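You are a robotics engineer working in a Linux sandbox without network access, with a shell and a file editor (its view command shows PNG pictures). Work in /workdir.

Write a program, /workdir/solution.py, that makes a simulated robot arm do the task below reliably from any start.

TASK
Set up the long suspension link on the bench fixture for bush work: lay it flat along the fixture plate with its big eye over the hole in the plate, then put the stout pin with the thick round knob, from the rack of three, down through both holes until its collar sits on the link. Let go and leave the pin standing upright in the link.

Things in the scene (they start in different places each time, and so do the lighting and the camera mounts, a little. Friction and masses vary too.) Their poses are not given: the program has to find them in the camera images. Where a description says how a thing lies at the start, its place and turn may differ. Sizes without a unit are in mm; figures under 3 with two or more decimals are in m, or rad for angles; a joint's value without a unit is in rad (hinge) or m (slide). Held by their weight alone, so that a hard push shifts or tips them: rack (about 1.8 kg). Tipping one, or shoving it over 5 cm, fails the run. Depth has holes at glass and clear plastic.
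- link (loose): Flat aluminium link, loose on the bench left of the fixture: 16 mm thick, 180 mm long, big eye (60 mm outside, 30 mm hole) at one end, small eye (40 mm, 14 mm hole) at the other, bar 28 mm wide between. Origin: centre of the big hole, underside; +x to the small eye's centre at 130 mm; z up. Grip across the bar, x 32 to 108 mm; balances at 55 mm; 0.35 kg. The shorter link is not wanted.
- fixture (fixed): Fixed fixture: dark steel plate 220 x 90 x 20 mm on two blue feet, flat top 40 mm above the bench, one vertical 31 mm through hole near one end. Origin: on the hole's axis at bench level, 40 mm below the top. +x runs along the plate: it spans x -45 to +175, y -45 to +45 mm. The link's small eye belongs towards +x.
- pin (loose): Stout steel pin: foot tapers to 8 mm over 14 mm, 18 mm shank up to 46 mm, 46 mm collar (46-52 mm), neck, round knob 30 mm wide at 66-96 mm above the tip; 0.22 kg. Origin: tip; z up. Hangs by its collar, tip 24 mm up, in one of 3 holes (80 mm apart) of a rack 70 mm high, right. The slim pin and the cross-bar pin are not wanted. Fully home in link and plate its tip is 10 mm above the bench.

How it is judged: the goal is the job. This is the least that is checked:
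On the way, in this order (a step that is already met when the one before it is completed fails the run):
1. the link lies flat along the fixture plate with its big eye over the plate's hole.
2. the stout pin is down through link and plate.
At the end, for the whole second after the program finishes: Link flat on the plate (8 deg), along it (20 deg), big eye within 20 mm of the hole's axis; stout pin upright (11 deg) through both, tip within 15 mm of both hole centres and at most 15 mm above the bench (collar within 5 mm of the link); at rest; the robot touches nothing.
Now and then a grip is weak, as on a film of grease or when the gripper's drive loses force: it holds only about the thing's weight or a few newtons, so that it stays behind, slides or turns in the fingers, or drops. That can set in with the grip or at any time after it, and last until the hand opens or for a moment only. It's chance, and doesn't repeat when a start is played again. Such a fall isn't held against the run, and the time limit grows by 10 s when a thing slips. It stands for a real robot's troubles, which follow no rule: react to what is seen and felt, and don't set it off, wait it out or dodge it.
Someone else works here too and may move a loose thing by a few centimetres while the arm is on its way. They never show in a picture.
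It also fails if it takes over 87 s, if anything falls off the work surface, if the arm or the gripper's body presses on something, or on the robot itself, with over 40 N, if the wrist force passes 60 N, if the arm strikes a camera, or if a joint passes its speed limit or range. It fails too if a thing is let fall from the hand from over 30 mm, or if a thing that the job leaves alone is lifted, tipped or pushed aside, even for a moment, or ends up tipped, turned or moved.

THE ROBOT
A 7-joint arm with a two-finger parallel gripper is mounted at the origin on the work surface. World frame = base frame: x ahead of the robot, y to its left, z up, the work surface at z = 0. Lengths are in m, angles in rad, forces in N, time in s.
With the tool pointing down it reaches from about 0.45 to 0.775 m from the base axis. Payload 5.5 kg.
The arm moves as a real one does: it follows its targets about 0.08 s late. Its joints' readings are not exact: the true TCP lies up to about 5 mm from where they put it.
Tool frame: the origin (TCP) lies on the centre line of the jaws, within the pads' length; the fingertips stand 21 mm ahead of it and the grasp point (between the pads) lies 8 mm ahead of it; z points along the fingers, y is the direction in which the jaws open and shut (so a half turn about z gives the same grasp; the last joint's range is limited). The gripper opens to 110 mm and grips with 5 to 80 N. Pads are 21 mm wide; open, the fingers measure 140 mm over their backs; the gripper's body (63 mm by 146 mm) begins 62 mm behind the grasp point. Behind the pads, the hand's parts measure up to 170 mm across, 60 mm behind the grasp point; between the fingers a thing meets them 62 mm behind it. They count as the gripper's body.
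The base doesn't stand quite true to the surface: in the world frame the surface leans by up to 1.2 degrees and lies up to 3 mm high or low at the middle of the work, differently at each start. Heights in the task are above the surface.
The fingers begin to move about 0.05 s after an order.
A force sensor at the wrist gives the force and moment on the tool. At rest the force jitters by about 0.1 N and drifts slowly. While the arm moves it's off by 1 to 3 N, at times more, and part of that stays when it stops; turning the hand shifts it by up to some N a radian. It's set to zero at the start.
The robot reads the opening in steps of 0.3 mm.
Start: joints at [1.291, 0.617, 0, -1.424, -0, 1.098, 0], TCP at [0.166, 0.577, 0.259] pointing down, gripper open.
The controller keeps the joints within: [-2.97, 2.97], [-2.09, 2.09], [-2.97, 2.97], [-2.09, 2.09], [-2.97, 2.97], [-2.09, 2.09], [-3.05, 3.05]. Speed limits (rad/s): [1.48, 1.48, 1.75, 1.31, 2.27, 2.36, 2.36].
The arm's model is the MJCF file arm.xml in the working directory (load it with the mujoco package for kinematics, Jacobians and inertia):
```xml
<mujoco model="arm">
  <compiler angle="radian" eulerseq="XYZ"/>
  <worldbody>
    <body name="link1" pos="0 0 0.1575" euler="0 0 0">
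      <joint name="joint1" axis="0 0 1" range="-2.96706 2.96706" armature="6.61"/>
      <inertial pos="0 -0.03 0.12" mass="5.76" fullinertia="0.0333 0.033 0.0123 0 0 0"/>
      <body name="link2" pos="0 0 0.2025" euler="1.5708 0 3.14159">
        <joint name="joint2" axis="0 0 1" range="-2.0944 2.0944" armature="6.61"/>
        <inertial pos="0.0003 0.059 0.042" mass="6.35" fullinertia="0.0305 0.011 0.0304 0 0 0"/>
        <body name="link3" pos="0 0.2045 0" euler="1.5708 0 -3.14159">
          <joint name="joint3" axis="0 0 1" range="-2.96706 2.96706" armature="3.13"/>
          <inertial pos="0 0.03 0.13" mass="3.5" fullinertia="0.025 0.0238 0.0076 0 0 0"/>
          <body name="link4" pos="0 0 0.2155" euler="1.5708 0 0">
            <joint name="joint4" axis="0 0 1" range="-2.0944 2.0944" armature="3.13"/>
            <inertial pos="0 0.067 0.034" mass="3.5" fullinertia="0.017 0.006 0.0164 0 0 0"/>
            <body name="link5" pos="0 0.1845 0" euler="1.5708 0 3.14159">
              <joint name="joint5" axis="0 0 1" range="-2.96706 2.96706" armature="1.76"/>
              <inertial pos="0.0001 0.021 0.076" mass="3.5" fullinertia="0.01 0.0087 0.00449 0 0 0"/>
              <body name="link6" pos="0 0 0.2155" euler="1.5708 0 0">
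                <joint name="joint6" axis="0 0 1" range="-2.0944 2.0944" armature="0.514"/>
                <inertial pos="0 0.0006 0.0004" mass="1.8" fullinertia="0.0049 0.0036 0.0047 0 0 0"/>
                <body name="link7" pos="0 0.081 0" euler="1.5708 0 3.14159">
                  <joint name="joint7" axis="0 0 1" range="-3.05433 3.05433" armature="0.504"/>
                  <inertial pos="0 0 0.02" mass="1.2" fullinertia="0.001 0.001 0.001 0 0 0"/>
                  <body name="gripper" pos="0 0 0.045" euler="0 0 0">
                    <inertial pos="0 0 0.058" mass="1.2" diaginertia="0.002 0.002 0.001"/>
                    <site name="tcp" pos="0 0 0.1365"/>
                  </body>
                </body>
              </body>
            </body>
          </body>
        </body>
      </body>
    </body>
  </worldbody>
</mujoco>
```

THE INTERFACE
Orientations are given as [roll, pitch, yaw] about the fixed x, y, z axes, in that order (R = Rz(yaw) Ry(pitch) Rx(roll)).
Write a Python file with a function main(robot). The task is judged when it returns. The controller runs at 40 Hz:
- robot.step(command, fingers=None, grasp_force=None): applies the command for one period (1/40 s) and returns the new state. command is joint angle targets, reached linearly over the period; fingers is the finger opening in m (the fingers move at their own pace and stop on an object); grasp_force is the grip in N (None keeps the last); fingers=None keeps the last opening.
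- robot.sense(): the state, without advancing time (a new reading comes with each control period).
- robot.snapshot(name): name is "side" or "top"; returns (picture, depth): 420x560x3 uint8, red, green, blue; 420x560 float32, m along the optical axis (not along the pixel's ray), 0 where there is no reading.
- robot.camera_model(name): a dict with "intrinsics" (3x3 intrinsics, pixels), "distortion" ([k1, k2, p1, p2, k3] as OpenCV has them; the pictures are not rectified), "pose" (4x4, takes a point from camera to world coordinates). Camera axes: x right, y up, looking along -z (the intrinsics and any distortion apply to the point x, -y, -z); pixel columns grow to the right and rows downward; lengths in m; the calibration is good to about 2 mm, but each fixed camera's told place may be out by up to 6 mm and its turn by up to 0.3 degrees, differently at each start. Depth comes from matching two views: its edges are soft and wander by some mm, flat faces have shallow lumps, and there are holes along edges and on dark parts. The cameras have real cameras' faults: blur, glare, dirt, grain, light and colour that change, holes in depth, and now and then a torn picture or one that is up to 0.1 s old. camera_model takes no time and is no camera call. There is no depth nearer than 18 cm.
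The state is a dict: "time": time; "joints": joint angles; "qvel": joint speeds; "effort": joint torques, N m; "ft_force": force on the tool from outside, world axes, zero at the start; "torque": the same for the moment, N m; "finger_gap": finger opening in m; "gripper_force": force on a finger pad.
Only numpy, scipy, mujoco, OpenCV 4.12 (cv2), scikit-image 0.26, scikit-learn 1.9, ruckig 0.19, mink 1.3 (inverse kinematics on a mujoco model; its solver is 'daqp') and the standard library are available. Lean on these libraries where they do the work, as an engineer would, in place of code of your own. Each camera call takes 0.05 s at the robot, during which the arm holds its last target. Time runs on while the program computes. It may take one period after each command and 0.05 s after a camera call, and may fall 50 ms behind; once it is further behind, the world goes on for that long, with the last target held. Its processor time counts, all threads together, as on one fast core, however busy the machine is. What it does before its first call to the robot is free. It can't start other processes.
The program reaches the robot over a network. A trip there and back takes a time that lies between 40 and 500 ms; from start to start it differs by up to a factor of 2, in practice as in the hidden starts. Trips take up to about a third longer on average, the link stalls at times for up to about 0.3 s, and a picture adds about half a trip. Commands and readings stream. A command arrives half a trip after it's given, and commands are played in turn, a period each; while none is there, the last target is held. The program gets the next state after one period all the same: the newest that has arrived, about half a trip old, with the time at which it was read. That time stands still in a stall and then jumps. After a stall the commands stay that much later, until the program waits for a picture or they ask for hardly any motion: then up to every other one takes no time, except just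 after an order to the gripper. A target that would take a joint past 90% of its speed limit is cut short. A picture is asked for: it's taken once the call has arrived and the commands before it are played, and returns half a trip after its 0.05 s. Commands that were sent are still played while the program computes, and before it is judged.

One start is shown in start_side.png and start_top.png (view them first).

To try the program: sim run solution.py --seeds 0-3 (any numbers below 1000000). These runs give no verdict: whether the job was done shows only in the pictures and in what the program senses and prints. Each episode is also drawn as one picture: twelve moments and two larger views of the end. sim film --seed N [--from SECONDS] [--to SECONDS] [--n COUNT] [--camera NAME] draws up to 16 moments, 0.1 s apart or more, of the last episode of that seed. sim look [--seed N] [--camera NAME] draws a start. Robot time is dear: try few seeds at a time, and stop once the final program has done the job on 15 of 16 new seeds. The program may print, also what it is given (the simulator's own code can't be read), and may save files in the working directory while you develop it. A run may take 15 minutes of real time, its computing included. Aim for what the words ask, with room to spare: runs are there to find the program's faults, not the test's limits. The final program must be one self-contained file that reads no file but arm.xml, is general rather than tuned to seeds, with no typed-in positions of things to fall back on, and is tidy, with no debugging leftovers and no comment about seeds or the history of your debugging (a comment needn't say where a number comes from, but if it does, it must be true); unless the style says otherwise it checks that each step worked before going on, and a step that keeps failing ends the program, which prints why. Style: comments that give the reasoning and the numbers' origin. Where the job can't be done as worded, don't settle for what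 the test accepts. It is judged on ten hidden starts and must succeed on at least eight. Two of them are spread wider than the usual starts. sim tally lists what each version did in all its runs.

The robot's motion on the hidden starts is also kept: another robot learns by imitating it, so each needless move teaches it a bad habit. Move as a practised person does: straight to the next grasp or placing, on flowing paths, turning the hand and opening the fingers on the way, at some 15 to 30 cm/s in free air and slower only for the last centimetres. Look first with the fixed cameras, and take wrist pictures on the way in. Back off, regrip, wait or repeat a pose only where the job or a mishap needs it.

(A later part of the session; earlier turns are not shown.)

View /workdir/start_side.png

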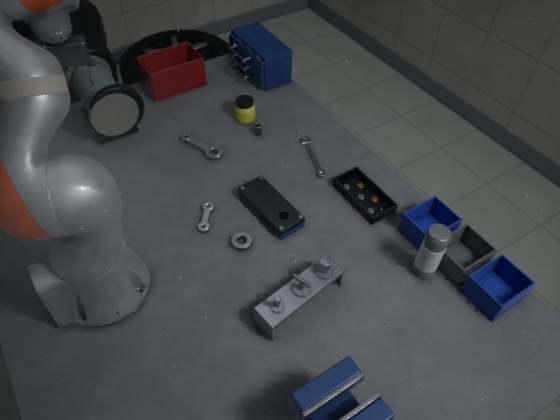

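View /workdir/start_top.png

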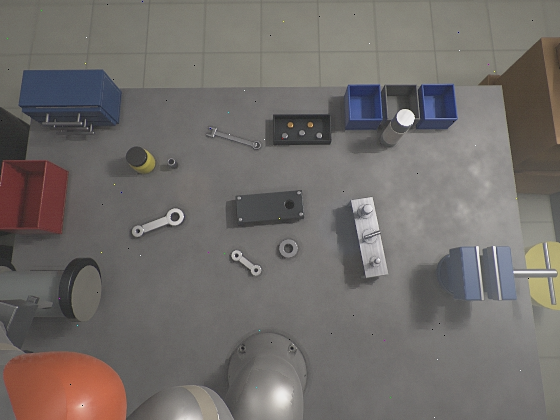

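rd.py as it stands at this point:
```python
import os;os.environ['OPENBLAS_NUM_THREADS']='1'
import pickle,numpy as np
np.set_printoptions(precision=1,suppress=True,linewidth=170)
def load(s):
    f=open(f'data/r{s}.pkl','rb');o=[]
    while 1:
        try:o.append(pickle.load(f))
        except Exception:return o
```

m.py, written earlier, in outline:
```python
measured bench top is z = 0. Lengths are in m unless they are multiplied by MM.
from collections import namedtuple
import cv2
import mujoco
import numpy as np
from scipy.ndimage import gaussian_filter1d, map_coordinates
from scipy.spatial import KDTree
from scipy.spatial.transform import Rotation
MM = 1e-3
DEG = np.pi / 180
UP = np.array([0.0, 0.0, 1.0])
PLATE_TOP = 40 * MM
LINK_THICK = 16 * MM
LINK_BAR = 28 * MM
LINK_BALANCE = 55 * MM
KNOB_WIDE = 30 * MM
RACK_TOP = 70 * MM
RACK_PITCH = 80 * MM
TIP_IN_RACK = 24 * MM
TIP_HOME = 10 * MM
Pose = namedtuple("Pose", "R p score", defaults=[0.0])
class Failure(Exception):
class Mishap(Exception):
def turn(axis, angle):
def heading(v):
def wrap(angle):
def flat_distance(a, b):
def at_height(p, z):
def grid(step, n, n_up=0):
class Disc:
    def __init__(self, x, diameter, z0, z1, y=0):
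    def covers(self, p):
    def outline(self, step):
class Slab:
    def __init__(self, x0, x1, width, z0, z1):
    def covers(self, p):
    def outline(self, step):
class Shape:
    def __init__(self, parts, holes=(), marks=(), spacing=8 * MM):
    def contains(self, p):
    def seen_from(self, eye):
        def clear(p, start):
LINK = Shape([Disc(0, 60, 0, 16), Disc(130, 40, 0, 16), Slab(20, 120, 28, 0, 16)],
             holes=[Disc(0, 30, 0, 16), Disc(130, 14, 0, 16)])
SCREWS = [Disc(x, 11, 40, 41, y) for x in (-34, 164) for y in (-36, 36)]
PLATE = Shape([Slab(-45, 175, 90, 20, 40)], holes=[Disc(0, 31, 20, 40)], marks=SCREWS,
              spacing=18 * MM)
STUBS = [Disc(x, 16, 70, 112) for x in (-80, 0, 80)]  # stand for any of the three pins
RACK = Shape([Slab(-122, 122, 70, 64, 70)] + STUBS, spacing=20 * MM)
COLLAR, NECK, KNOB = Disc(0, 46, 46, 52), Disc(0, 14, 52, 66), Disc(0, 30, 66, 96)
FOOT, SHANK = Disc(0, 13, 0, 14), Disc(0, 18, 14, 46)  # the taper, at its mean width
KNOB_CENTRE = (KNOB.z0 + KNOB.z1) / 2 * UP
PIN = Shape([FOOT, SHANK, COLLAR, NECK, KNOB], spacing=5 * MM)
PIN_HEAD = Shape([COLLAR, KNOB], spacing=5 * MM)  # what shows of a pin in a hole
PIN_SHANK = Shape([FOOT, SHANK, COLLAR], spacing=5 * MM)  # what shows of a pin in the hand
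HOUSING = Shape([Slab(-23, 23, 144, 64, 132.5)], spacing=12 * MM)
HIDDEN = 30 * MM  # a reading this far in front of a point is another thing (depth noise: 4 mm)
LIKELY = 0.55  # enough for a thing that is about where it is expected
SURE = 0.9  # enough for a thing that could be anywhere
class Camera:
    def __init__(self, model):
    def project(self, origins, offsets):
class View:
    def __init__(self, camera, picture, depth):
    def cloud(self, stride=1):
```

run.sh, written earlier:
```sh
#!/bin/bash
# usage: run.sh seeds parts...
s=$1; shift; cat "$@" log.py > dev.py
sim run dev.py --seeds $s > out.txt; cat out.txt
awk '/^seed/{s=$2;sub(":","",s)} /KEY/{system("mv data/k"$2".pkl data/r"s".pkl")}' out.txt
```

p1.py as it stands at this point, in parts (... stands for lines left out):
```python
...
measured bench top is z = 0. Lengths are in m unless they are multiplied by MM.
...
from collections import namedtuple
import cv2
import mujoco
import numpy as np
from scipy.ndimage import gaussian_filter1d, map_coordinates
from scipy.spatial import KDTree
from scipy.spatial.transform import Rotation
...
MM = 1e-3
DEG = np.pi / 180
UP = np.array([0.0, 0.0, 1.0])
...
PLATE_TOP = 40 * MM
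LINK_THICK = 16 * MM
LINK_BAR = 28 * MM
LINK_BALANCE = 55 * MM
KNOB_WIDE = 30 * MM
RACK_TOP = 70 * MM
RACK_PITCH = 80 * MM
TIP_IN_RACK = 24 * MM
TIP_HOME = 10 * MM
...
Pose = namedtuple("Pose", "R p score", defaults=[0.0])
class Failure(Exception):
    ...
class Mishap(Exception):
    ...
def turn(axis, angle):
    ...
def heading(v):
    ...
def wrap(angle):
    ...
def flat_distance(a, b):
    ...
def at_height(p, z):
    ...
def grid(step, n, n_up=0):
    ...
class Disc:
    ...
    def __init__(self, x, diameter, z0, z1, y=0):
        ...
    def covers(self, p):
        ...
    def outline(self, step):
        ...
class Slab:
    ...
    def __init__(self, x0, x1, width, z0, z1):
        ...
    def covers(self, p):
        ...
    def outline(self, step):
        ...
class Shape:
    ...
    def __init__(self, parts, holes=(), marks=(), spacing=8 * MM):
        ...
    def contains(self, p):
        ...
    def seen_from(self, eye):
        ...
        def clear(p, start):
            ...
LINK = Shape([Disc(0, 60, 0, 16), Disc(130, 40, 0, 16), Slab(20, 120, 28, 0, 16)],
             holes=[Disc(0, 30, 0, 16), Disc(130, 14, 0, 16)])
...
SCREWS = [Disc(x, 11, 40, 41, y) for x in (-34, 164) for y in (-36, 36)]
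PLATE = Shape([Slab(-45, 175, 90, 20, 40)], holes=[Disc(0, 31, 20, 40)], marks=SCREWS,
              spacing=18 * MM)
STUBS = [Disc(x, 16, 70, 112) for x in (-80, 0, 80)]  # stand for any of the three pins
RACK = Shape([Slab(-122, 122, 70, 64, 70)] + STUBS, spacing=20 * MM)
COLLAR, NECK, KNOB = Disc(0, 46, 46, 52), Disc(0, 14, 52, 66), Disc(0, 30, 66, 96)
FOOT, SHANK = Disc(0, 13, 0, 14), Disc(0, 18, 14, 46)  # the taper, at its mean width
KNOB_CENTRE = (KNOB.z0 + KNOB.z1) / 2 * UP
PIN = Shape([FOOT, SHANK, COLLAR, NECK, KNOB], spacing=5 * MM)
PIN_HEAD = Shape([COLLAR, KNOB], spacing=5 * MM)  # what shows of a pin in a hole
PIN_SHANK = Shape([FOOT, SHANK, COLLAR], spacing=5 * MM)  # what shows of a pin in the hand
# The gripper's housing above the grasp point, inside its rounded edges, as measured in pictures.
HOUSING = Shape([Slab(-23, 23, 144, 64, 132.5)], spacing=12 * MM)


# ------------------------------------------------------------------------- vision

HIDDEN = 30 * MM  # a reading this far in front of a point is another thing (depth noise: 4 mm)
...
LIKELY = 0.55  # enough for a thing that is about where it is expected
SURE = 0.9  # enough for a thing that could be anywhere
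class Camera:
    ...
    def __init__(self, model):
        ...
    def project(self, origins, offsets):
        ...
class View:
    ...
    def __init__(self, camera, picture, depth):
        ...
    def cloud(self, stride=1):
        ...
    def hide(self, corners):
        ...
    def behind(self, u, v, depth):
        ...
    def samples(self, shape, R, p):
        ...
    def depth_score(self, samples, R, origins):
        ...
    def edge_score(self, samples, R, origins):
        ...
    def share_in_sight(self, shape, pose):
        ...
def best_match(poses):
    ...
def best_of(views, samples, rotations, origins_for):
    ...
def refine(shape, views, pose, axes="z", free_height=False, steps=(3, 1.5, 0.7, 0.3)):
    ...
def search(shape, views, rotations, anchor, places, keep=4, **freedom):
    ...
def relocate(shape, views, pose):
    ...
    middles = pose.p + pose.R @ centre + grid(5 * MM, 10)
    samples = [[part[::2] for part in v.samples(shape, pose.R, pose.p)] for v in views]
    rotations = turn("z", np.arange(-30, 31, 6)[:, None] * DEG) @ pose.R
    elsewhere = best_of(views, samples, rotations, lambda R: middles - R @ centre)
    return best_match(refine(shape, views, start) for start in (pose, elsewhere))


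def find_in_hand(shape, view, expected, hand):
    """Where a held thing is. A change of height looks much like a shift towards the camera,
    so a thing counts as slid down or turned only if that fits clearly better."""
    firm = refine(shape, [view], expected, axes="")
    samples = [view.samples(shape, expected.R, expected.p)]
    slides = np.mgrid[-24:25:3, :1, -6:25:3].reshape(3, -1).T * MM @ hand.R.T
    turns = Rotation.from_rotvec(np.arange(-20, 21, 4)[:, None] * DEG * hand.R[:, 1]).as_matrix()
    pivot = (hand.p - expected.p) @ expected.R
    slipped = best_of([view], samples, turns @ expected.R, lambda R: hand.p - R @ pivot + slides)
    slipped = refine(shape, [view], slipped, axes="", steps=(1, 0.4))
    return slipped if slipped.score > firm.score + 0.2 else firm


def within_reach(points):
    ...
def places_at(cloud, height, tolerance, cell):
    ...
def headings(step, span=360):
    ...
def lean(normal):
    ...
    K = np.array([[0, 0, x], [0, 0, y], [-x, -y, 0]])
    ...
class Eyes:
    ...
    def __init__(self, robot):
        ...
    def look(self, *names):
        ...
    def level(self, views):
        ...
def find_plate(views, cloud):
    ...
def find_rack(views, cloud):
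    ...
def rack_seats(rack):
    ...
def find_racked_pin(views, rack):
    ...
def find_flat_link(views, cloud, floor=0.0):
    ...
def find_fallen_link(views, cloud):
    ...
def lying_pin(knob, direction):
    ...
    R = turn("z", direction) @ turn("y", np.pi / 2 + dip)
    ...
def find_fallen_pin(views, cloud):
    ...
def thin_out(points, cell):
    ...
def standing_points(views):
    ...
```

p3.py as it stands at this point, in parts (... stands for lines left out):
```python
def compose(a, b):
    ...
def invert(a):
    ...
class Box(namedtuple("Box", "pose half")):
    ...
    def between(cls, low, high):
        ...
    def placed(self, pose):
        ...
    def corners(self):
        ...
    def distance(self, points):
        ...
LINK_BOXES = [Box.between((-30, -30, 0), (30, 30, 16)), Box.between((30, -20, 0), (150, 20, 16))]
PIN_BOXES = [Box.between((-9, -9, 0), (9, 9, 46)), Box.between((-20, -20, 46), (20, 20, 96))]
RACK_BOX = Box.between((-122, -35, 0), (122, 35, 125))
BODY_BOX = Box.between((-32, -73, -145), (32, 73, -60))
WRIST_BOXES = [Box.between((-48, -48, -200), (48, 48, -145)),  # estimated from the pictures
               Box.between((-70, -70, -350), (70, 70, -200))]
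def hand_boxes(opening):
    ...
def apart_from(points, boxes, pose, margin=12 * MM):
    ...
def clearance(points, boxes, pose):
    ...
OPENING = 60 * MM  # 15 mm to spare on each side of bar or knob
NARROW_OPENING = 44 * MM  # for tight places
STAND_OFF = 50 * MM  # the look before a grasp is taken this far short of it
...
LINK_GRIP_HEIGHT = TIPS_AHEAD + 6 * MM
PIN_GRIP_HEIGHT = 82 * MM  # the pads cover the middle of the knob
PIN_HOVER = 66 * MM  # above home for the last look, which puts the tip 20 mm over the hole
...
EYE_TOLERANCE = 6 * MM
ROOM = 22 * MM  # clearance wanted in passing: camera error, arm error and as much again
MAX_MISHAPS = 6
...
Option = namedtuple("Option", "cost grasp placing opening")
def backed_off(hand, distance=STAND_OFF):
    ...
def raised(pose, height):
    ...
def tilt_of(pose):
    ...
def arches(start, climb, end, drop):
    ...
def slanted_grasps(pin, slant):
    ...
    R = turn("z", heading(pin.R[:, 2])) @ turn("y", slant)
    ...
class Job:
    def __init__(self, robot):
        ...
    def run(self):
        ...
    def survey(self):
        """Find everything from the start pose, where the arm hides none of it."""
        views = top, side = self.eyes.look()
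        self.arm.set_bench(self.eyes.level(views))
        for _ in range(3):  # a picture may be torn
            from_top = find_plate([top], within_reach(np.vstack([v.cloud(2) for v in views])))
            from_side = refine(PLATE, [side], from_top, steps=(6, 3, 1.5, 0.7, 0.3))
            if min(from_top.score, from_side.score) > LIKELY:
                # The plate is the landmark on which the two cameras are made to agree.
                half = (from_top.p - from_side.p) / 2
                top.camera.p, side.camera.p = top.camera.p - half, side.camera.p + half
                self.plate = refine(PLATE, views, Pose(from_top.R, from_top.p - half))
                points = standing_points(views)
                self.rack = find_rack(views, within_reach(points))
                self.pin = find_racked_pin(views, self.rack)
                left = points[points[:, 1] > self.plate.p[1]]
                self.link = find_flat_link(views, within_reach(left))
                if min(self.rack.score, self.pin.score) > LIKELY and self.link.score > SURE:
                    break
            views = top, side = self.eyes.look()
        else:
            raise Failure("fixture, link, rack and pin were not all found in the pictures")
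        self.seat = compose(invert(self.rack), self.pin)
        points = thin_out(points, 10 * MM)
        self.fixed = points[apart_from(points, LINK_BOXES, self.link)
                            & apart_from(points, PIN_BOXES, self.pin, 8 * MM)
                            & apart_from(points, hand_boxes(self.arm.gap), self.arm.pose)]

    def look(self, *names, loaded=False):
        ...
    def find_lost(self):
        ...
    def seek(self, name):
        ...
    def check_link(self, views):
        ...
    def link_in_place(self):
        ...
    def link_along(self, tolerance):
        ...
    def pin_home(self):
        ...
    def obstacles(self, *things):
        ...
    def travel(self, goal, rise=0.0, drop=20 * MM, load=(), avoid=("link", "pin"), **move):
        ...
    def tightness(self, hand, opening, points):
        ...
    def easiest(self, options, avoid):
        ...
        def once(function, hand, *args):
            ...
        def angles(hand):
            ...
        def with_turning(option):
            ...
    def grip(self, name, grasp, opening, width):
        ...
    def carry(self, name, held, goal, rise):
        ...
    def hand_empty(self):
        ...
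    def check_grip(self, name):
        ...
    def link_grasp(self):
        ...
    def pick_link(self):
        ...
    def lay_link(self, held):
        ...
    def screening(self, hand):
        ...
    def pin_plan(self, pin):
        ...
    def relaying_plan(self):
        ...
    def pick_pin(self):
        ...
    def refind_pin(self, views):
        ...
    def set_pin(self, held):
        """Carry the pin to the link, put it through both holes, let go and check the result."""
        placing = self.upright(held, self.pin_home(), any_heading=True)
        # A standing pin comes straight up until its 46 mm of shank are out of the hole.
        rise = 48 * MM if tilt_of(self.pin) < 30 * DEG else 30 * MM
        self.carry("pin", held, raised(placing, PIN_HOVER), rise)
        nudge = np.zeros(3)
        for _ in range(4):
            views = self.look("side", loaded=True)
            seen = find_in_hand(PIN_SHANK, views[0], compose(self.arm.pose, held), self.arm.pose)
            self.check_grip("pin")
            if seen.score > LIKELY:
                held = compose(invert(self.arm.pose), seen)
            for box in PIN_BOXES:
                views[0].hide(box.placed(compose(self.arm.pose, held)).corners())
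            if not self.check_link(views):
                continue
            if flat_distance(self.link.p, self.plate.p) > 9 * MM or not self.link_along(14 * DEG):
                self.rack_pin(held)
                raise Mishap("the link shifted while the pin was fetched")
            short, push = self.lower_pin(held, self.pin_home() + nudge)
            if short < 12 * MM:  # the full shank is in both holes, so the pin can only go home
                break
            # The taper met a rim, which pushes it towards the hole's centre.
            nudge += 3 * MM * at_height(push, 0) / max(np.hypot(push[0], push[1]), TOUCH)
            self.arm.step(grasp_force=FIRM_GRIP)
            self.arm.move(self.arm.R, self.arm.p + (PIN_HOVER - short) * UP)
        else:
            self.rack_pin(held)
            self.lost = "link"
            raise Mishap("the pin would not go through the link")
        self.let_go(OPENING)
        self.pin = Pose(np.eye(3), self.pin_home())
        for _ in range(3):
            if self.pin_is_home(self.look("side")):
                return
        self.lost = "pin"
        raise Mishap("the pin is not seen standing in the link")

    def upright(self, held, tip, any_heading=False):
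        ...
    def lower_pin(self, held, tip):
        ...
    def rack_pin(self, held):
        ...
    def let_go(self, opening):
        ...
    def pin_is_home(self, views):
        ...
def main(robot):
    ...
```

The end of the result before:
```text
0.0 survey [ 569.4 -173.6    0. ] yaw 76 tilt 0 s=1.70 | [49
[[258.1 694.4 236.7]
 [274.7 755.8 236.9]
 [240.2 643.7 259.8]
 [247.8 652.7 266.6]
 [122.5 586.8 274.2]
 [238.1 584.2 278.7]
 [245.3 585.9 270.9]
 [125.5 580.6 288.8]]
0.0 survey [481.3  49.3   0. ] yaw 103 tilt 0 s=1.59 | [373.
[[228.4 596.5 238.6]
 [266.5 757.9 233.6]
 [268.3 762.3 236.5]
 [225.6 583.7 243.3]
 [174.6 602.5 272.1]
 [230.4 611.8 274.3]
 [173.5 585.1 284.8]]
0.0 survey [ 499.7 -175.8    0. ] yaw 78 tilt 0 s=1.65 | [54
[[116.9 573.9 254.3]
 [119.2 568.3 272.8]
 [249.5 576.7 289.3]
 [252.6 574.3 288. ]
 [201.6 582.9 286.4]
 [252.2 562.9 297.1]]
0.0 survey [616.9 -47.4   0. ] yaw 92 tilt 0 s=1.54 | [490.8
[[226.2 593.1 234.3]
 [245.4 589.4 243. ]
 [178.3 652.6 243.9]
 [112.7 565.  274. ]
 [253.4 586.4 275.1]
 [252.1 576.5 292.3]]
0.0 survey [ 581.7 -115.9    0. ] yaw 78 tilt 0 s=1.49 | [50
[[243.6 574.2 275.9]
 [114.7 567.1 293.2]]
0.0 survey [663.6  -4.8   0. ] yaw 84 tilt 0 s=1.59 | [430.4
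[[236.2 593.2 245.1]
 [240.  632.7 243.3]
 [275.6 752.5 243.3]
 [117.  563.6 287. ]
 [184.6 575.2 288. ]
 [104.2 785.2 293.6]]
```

```bash
cd /workdir; cat > rp.py <<'E'
from rd import *
class Replay:
    def __init__(s,sd):
        L=load(sd);s.m=L[0][1];s.s=L[0][2];s.A=iter([e for e in L if e[0]=='step']);s.B=iter([e for e in L if e[0]=='snap'])
    def camera_model(s,n):return s.m[n]
    def sense(s):return s.s
    def snapshot(s,n):return next(s.B)[2]
    def step(s,q,**k):s.s=next(s.A)[3];return s.s
E
cat > t8.py <<'E'
from rp import *
import m,sys,io,contextlib
from m import *
vi=View.__init__
def init(s,c,p,d):vi(s,c,p,d);s.pic=p
View.__init__=init
def draw(v,items,c):
    u,w,_=v.camera.project(c[None],np.zeros((1,3)));u0,w0=int(u.item())-22,int(w.item())-22
    im=v.pic[w0:w0+44,u0:u0+44,::-1];im=np.clip(im*(250/np.percentile(im,99.5)),0,255).astype('uint8')
    im=cv2.resize(im,None,fx=10,fy=10,interpolation=cv2.INTER_CUBIC)
    for sh,p,col in items:
        a,b,_=v.camera.project(p.p[None],v.samples(sh,p.R,p.p)[0]@p.R.T)
        for x,y in zip(a[0],b[0]):cv2.circle(im,(int((x-u0+.5)*10),int((y-w0+.5)*10)),2,col,-1)
    return im
f=m.find_in_hand;O=[]
def fih(sh,v,e,h):
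    r=f(sh,v,e,h);O.append(draw(v,[(sh,e,(0,0,255)),(sh,r,(0,255,0))],e.p+.03*UP*(sh is not LINK)));return r
m.find_in_hand=fih
g=Job.refind_pin
def rf(s,V):
    r=g(s,V);O.append(draw(V[-1],[(PIN_HEAD,s.pin,(0,0,255)),(PIN_HEAD,r,(0,255,0))],r.p+.07*UP));return r
Job.refind_pin=rf
C=[]
for sd in sys.argv[1:]:
    O.clear()
    with contextlib.redirect_stdout(io.StringIO()):
        try:main(Replay(sd))
        except StopIteration:pass
    C.append(np.vstack(O[-3:]))
cv2.imwrite('a.png',np.hstack(C))
E
python t8.py 0 1 2 3
```

View /workdir/a.png

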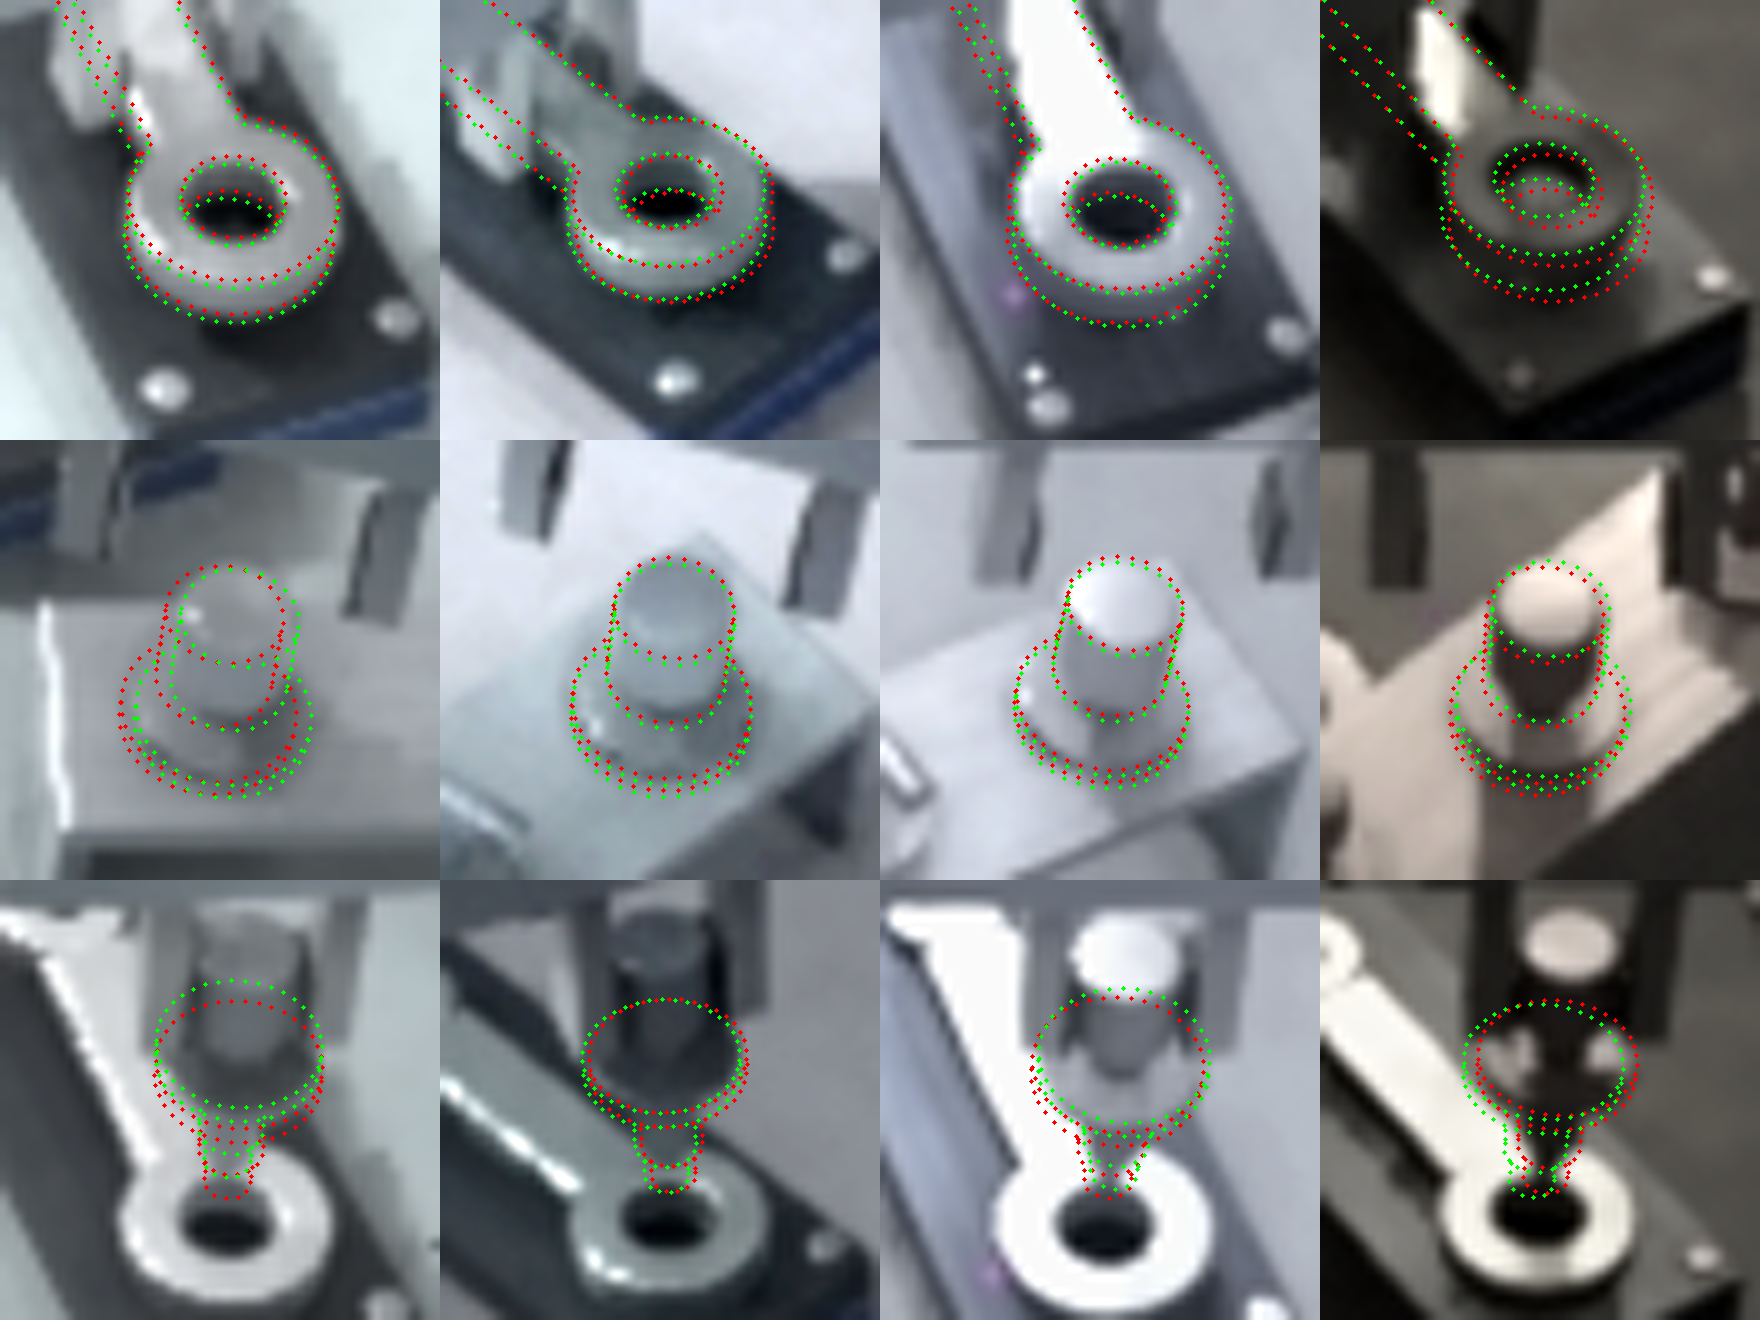

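```bash
cd /workdir; python - <<'E'
s=open('p1.py').read()
s=s.replace("PIN_SHANK = Shape([FOOT, SHANK, COLLAR], spacing=5 * MM)  # what shows of a pin in the hand\n","")
s=s.replace("def find_in_hand(shape, view, expected, hand):","def find_in_hand(shape, view, expected, hand, weight=1.0):")
s=s.replace('''only if that fits clearly better."""''','''only if that fits clearly better.
    Otherwise the picture corrects the expected place by the share `weight`."""''')
s=s.replace("    return slipped if slipped.score > firm.score + 0.2 else firm\n","    if slipped.score > firm.score + 0.2:\n        return slipped\n    return firm._replace(p=expected.p + weight * (firm.p - expected.p))\n")
open('p1.py','w').write(s)
s=open('p3.py').read()
s=s.replace("            seen = find_in_hand(PIN_SHANK, views[0], compose(self.arm.pose, held), self.arm.pose)","            # In the hand's shadow the pin is seen less exactly than the grasp was aimed.\n            seen = find_in_hand(PIN, views[0], compose(self.arm.pose, held), self.arm.pose, 0.4)")
s=s.replace('''        self.fixed = points[apart_from(points, LINK''','''        # The fingers' soft depth edges leave stray points all round them.
        points = points[(points[:, 2] < self.arm.p[2] - TIPS_AHEAD)
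                        | (flat_distance(points, self.arm.p) > 0.15)]
        self.fixed = points[apart_from(points, LINK''')
s=s.replace('''self.pin, 8 * MM)
                            & apart_from(points, hand_boxes(self.arm.gap), self.arm.pose)]''','''self.pin, 8 * MM)]''')
open('p3.py','w').write(s)
E
cat >> dbg.py <<'E'
_mv=Arm.move
def _m(s,R,p,**k):
    if 'corners' in k: print('     arch',round(s.p[2]*1e3),[round(c[0][2]*1e3) for c in k['corners'][1:]],round(p[2]*1e3),wrist_angles(R,p)/DEG)
    return _mv(s,R,p,**k)
Arm.move=_m
E
sed -i 's/str(\[round(refine(PIN_HEAD\(.*\).score,2) for/str([int(100*refine(PIN_HEAD\1.score) for/' dbg.py
./run.sh 4-11 p1.py p2.py p3.py dbg.py | grep -vE "KEY|feel None|drawn"
```

```text
seed 4: ran (17.71 s, 0.46 s of it while the program computed)
  peaks (forces smoothed over 0.04 s; joint_speed as a share of its limit): {'wrist_N': 22.16, 'joint_speed': 0.7}
  printed:
    0.6 survey [ 581.7 -115.9    0. ] yaw 78 tilt 0 s=1.49 | [500.4 394.7   0. ] yaw -1 tilt 0 s=1.02 | [ 512.1 -323.6    0. ] yaw 20 tilt 0 s=1.32 | [78.3 -3.6 24. ] yaw -20 tilt 0 s=0.82
         arch 246 [276, 276, 89] 69 [  0.    0.  -36.6]
    3.4 seen_at [-11.5  -4.5   0.3]
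    3.4 relocate link [-5.  -2.4  0. ] yaw 1 tilt 0 s=0.77
         arch 19 [59, 94] 74 [ 0.  -0.  84.3]
    7.6 seen_at [ 2.  0. -0.]
    7.6 find_in_hand [ 0.3  3.3 -0. ] yaw 78 tilt 0 s=1.27
    8.4 feel [-1.8  0.2  8.2] left [-0.1  0.   6.3]
         arch 59 [99, 176] 156 [ 0.   0.  67.1]
    10.6 seen_at [ 0.5  2.  -0.8]
    10.6 relocate link [2.  1.2 0. ] yaw -1 tilt 0 s=1.56
    10.6 relocate rack [-2.3 -0.1  0. ] yaw -0 tilt 0 s=1.13
    10.6 refind_pin [-1.2 -1.1 -0. ] yaw 0 tilt 0 s=0.79
         arch 106 [209, 209, 178] 158 [ 0.   0.  71.2]
    13.5 seen_at [ 1.  -2.5  0. ]
    13.5 find_in_hand [-0.   0.8  0. ] yaw 20 tilt 0 s=0.90
    13.5 relocate link [-1.9 -1.6  0. ] yaw 0 tilt 0 s=1.32
    15.2 feel [-1.2  0.7  5.9] left [-0.1  0.   6.3]
    16.4 seen_at [-0.5  2.  -1.4]
    16.4 pin_is_home [90, 50, 48, 13]
    Done: the link lies on the fixture and the pin stands in it.
seed 5: ran (18.38 s, 0.46 s of it while the program computed)
  peaks (forces smoothed over 0.04 s; joint_speed as a share of its limit): {'wrist_N': 19.91, 'joint_speed': 0.55}
  printed:
    0.6 survey [663.6  -4.8   0. ] yaw 84 tilt 0 s=1.59 | [430.4 391.2   0. ] yaw 42 tilt 0 s=1.38 | [ 595.9 -285.4    0. ] yaw 168 tilt 0 s=1.11 | [83.2 -2.  24. ] yaw -168 tilt 0 s=0.82
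         arch 241 [271, 271, 169] 69 [ 0.   0.  -0.6]
    3.3 seen_at [-7.5 -3.5  2. ]
    3.3 relocate link [1.2 0.3 0. ] yaw 1 tilt 0 s=0.99
         arch 19 [59, 94] 74 [-0.  -0.  79.6]
    7.2 seen_at [1.  0.5 0. ]
    7.2 find_in_hand [ 1.2 -1.9  0. ] yaw 84 tilt 0 s=1.49
    8.0 feel [-1.2 -0.1  8.2] left [-0.1 -0.   6.3]
         arch 59 [99, 176] 156 [ 0.   0.  67.4]
    10.8 seen_at [ 3.   2.5 -0.8]
    10.8 relocate link [1.8 1.8 0. ] yaw -0 tilt 0 s=1.81
    10.8 relocate rack [-2.1 -5.9  0. ] yaw -1 tilt 0 s=1.11
    10.8 refind_pin [ 0.8 -5.3  0. ] yaw 0 tilt 0 s=0.93
         arch 106 [194, 178] 158 [-0.   0.  60.3]
    14.1 seen_at [-2. -3.  0.]
    14.1 find_in_hand [1.4 2.7 0. ] yaw 20 tilt 0 s=1.19
    14.1 relocate link [-1.1 -1.9  0. ] yaw 0 tilt 0 s=1.40
    15.8 feel [-0.8 -0.6  5.1] left [-0.1  0.   6.8]
    17.0 seen_at [0.5 1.  0. ]
    17.0 pin_is_home [101, 42, 36, 22]
    Done: the link lies on the fixture and the pin stands in it.
seed 6: ran (19.52 s, 0.42 s of it while the program computed)
  peaks (forces smoothed over 0.04 s; joint_speed as a share of its limit): {'wrist_N': 15.96, 'joint_speed': 0.7}
  printed:
    0.5 survey [596.9  -6.3   0. ] yaw 87 tilt 0 s=1.63 | [482.9 470.1   0. ] yaw -56 tilt 0 s=1.27 | [ 467.4 -354.5    0. ] yaw 1 tilt 0 s=1.23 | [ 3.3 -3.  24. ] yaw -1 tilt 0 s=0.88
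         arch 244 [274, 274, 89] 69 [ 0.   0.  84.8]
    3.1 seen_at [-6.5 -7.  -2. ]
    3.1 relocate link [-5.2 -2.6  0. ] yaw 3 tilt 0 s=1.02
         arch 19 [74, 94] 74 [  0.   -0.  -98.1]
    7.5 seen_at [ 1.5  6.5 -0. ]
    7.5 find_in_hand [0.3 5.2 0. ] yaw 87 tilt 0 s=1.39
    8.5 feel [-0.9 -0.1  7.4] left [-0.1 -0.   4.5]
         arch 58 [98, 176] 156 [   0.     0.  -102.8]
    11.4 seen_at [2.  2.  1.8]
    11.4 relocate link [0.7 0.8 0. ] yaw -1 tilt 0 s=1.89
    11.4 relocate rack [-1.1 -0.8  0. ] yaw -0 tilt 0 s=1.35
    11.4 refind_pin [-1.9 -0.7  0. ] yaw 0 tilt 0 s=1.02
         arch 106 [209, 178] 158 [   0.    -0.  -119.4]
    14.9 seen_at [-4. -3.  0.]
    14.9 find_in_hand [10.1 13.5 -2.2] yaw 20 tilt 8 s=1.17
    14.9 relocate link [-1.1 -2.3  0. ] yaw -0 tilt 0 s=1.38
    16.9 feel [-1.1 -1.1  8.8] left [0.  0.1 5.3]
    18.2 seen_at [ 2.   0.  -0.2]
    18.2 pin_is_home [89, 49, 41, 28]
    Done: the link lies on the fixture and the pin stands in it.
seed 7: ran (19.01 s, 0.38 s of it while the program computed)
  peaks (forces smoothed over 0.04 s; joint_speed as a share of its limit): {'wrist_N': 20.12, 'joint_speed': 0.7}
  printed:
    0.5 survey [613.  -13.3   0. ] yaw 82 tilt 0 s=1.67 | [409.1 337.    0. ] yaw -19 tilt 0 s=1.35 | [ 604.4 -356.9    0. ] yaw 18 tilt 0 s=1.23 | [-0.9  3.4 24. ] yaw -18 tilt 0 s=0.79
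         arch 247 [302, 302, 89] 69 [  0.    0.  -54.1]
    3.4 seen_at [-8. -1. -3.]
    3.4 relocate link [ 0.6 -1.4  0. ] yaw 0 tilt 0 s=1.19
         arch 19 [59, 94] 74 [ 0.  -0.  78.2]
    7.3 seen_at [3.  1.5 0. ]
    7.3 find_in_hand [0.  0.4 0. ] yaw 82 tilt 0 s=1.41
    8.2 feel [-2.3 -0.8  6.7] left [-0.1 -0.   5.6]
         arch 59 [99, 176] 156 [ 0.   0.  70.4]
    11.1 seen_at [1.  2.  1.6]
    11.1 relocate link [-0.2 -1.8  0. ] yaw 0 tilt 0 s=1.63
    11.1 relocate rack [-0.3  1.5  0. ] yaw -0 tilt 0 s=1.16
    11.1 refind_pin [ 0.4  2.4 -0. ] yaw 0 tilt 0 s=0.56
         arch 106 [209, 178] 158 [-0.   0.  61.3]
    14.9 seen_at [-4.  -3.5 -0. ]
    14.9 find_in_hand [1.8 1.5 0. ] yaw 20 tilt 0 s=1.17
    14.9 relocate link [0.3 1.2 0. ] yaw -0 tilt 0 s=1.42
    16.4 feel [-4.8 -1.1 14.6] left [-0.1  0.  12.3]
    17.7 seen_at [ 1.   1.  -0.4]
    17.7 pin_is_home [97, 49, 40, 12]
    Done: the link lies on the fixture and the pin stands in it.
seed 8: ran (18.68 s, 0.35 s of it while the program computed)
  peaks (forces smoothed over 0.04 s; joint_speed as a share of its limit): {'wrist_N': 19.66, 'joint_speed': 0.7}; upsets: ['link was moved 16 mm at 2.3 s']
  printed:
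    0.5 survey [ 601.3 -135.9    0. ] yaw 98 tilt 0 s=1.48 | [521.4 369.1   0. ] yaw -5 tilt 0 s=1.30 | [ 482.3 -419.3    0. ] yaw 156 tilt 0 s=1.45 | [-2.5  0.9 24. ] yaw -156 tilt 0 s=0.96
         arch 250 [280, 280, 89] 69 [  0.    0.  -37.3]
    3.4 seen_at [-6.5 -9.  -2.3]
    3.4 relocate link [ 6.9 11.5  0. ] yaw -0 tilt 0 s=0.93
         arch 19 [74, 94] 74 [  0.   -0.  106.1]
    7.6 seen_at [ 2.   4.5 -0. ]
    7.6 find_in_hand [-1.9  0.7  0. ] yaw 98 tilt 0 s=1.40
    8.6 feel [-1.7  0.2  6.7] left [-0.1  0.   4.7]
         arch 58 [98, 176] 156 [ 0.  0. 81.]
    11.2 seen_at [-2.   1.5  2.8]
    11.2 relocate link [ 2.9 -0.8  0. ] yaw -0 tilt 0 s=1.86
    11.3 relocate rack [0.8 1.5 0. ] yaw 0 tilt 0 s=1.44
    11.3 refind_pin [-0.1  0.4  0. ] yaw 0 tilt 0 s=0.94
         arch 106 [194, 178] 158 [ 0.  -0.  72.7]
    14.5 seen_at [-2. -1.  0.]
    14.5 find_in_hand [ 0.8 -0.5  0. ] yaw 20 tilt 0 s=0.76
    14.5 relocate link [-4.  -1.5  0. ] yaw -0 tilt 0 s=1.39
    16.2 feel [-2.3  0.5  8.7] left [-0.1  0.   7.3]
    17.3 seen_at [-0.5 -1.5 -0.8]
    17.3 pin_is_home [88, 62, 53, 16]
    Done: the link lies on the fixture and the pin stands in it.
seed 9: ran (19.31 s, 0.39 s of it while the program computed)
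  peaks (forces smoothed over 0.04 s; joint_speed as a share of its limit): {'wrist_N': 19.37, 'joint_speed': 0.7}; upsets: ['link was moved 22 mm at 2.2 s']
  printed:
    0.5 survey [618.3 -66.3   0. ] yaw 98 tilt 0 s=1.62 | [414.6 451.3   0. ] yaw -33 tilt 0 s=1.13 | [ 372.3 -398.3    0. ] yaw 169 tilt 0 s=1.37 | [-76.4  -0.8  24. ] yaw -169 tilt 0 s=0.77
         arch 249 [279, 279, 169] 69 [  0.    0.  -75.2]
    3.2 seen_at [-7.5 -1.   1.3]
    3.2 relocate link [-21.5 -12.6   0. ] yaw 2 tilt 0 s=1.11
         arch 19 [59, 94] 74 [ 0.  -0.  98.8]
    7.7 seen_at [1.5 5.5 0. ]
    7.7 find_in_hand [-1.5  1.8  0. ] yaw 98 tilt 0 s=1.25
    8.4 feel [-1.5 -0.1  5.1] left [-0.1 -0.   6.8]
         arch 60 [100, 176] 156 [ 0.   0.  82.7]
    11.4 seen_at [ 0.5 -2.5  4.4]
    11.4 relocate link [3.4 2.5 0. ] yaw -1 tilt 0 s=1.84
    11.5 relocate rack [-1.4 -0.8  0. ] yaw 0 tilt 0 s=1.35
    11.5 refind_pin [ 0.5 -3.1  0. ] yaw 0 tilt 0 s=1.05
         arch 106 [194, 178] 158 [ 0. -0. 66.]
    15.1 seen_at [-3.5 -2.5  0. ]
    15.1 find_in_hand [1.3 2.  0. ] yaw 20 tilt 0 s=1.03
    15.1 relocate link [-2.9 -1.9  0. ] yaw 0 tilt 0 s=1.39
    16.8 feel [-0.4 -1.1  7.8] left [-0.1 -0.   6.4]
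    18.0 seen_at [ 3.5  4.5 -2.2]
    18.0 pin_is_home [91, 45, 39, 12]
    Done: the link lies on the fixture and the pin stands in it.
seed 10: ran (17.72 s, 0.42 s of it while the program computed)
  peaks (forces smoothed over 0.04 s; joint_speed as a share of its limit): {'wrist_N': 20.6, 'joint_speed': 0.46}
  printed:
    0.6 survey [ 604.  -157.9    0. ] yaw 80 tilt 0 s=1.55 | [546.8 331.2   0. ] yaw 142 tilt 0 s=1.26 | [ 515.7 -286.     0. ] yaw 164 tilt 0 s=1.32 | [83.8  0.  24. ] yaw -164 tilt 0 s=0.87
         arch 239 [269, 269, 89] 69 [  0.    0.  -73.5]
    3.4 seen_at [-7.   0.  -0.7]
    3.4 relocate link [-0.3 -0.1  0. ] yaw 2 tilt 0 s=1.22
         arch 19 [74, 94] 74 [ -0.    0.  -90.5]
    7.5 seen_at [1.  2.5 0. ]
    7.5 find_in_hand [-1.6  1.2 -0. ] yaw 80 tilt 0 s=1.37
    8.1 feel [-2.1  0.2  7.9] left [-0.2  0.   7.7]
         arch 61 [101, 176] 156 [  0.    0.  -88.8]
    10.5 seen_at [1.  1.5 0.8]
    10.5 relocate link [3.9 2.3 0. ] yaw -0 tilt 0 s=1.74
    10.5 relocate rack [0.8 0.  0. ] yaw 0 tilt 0 s=1.28
    10.5 refind_pin [ 2.6 -0.1  0. ] yaw 0 tilt 0 s=1.00
         arch 106 [209, 178] 158 [  -0.     0.  -105.5]
    13.5 seen_at [-0.5  0.   0. ]
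    13.5 find_in_hand [-0.  -0.1  0. ] yaw -0 tilt 0 s=0.98
    13.5 relocate link [-2.4 -3.2  0. ] yaw -1 tilt 0 s=1.27
    15.2 feel [-1.9  0.5  9.2] left [-0.1  0.   7.3]
    16.4 seen_at [-0.  -1.  -0.4]
    16.4 pin_is_home [104, 61, 49, 22]
    Done: the link lies on the fixture and the pin stands in it.
seed 11: ran (18.1 s, 0.42 s of it while the program computed)
  peaks (forces smoothed over 0.04 s; joint_speed as a share of its limit): {'wrist_N': 19.86, 'joint_speed': 0.53}
  printed:
    0.5 survey [ 509.9 -121.4    0. ] yaw 77 tilt 0 s=1.69 | [422.6 395.3   0. ] yaw 117 tilt 0 s=1.15 | [ 454.7 -431.2    0. ] yaw 3 tilt 0 s=1.12 | [81.1 -1.  24. ] yaw -3 tilt 0 s=1.00
         arch 258 [288, 288, 169] 69 [ 0.   0.  68.8]
    2.9 seen_at [-9.5 -3.   1. ]
    2.9 relocate link [ 0.6 -0.8  0. ] yaw 2 tilt 0 s=0.96
         arch 19 [59, 94] 74 [ 0.   0.  84.2]
    7.1 seen_at [3.5 4.  0. ]
    7.1 find_in_hand [-1.5  1.5  0. ] yaw 77 tilt 0 s=1.60
    7.9 feel [-2.3 -0.6 10.5] left [-0.1  0.   6. ]
         arch 59 [99, 176] 156 [ 0.   0.  78.6]
    10.5 seen_at [0.5 2.  0.2]
    10.5 relocate link [ 1.6  0.5 -0. ] yaw -1 tilt 0 s=1.71
    10.6 relocate rack [ 0.  -0.6  0. ] yaw -0 tilt 0 s=1.19
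    10.6 refind_pin [ 0.4 -2.4  0. ] yaw 0 tilt 0 s=0.96
         arch 106 [194, 178] 158 [-0.   0.  73.3]
    13.8 seen_at [-1. -3.  0.]
    13.8 find_in_hand [1.3 0.7 0. ] yaw 20 tilt 0 s=0.95
    13.8 relocate link [-1.1 -1.4  0. ] yaw 0 tilt 0 s=1.24
    15.7 feel [-1.8  1.2 11. ] left [-0.1  0.   5.5]
    16.8 seen_at [ 0.   0.5 -0.2]
    16.8 pin_is_home [100, 63, 62, 39]
    Done: the link lies on the fixture and the pin stands in it.
8 run
```

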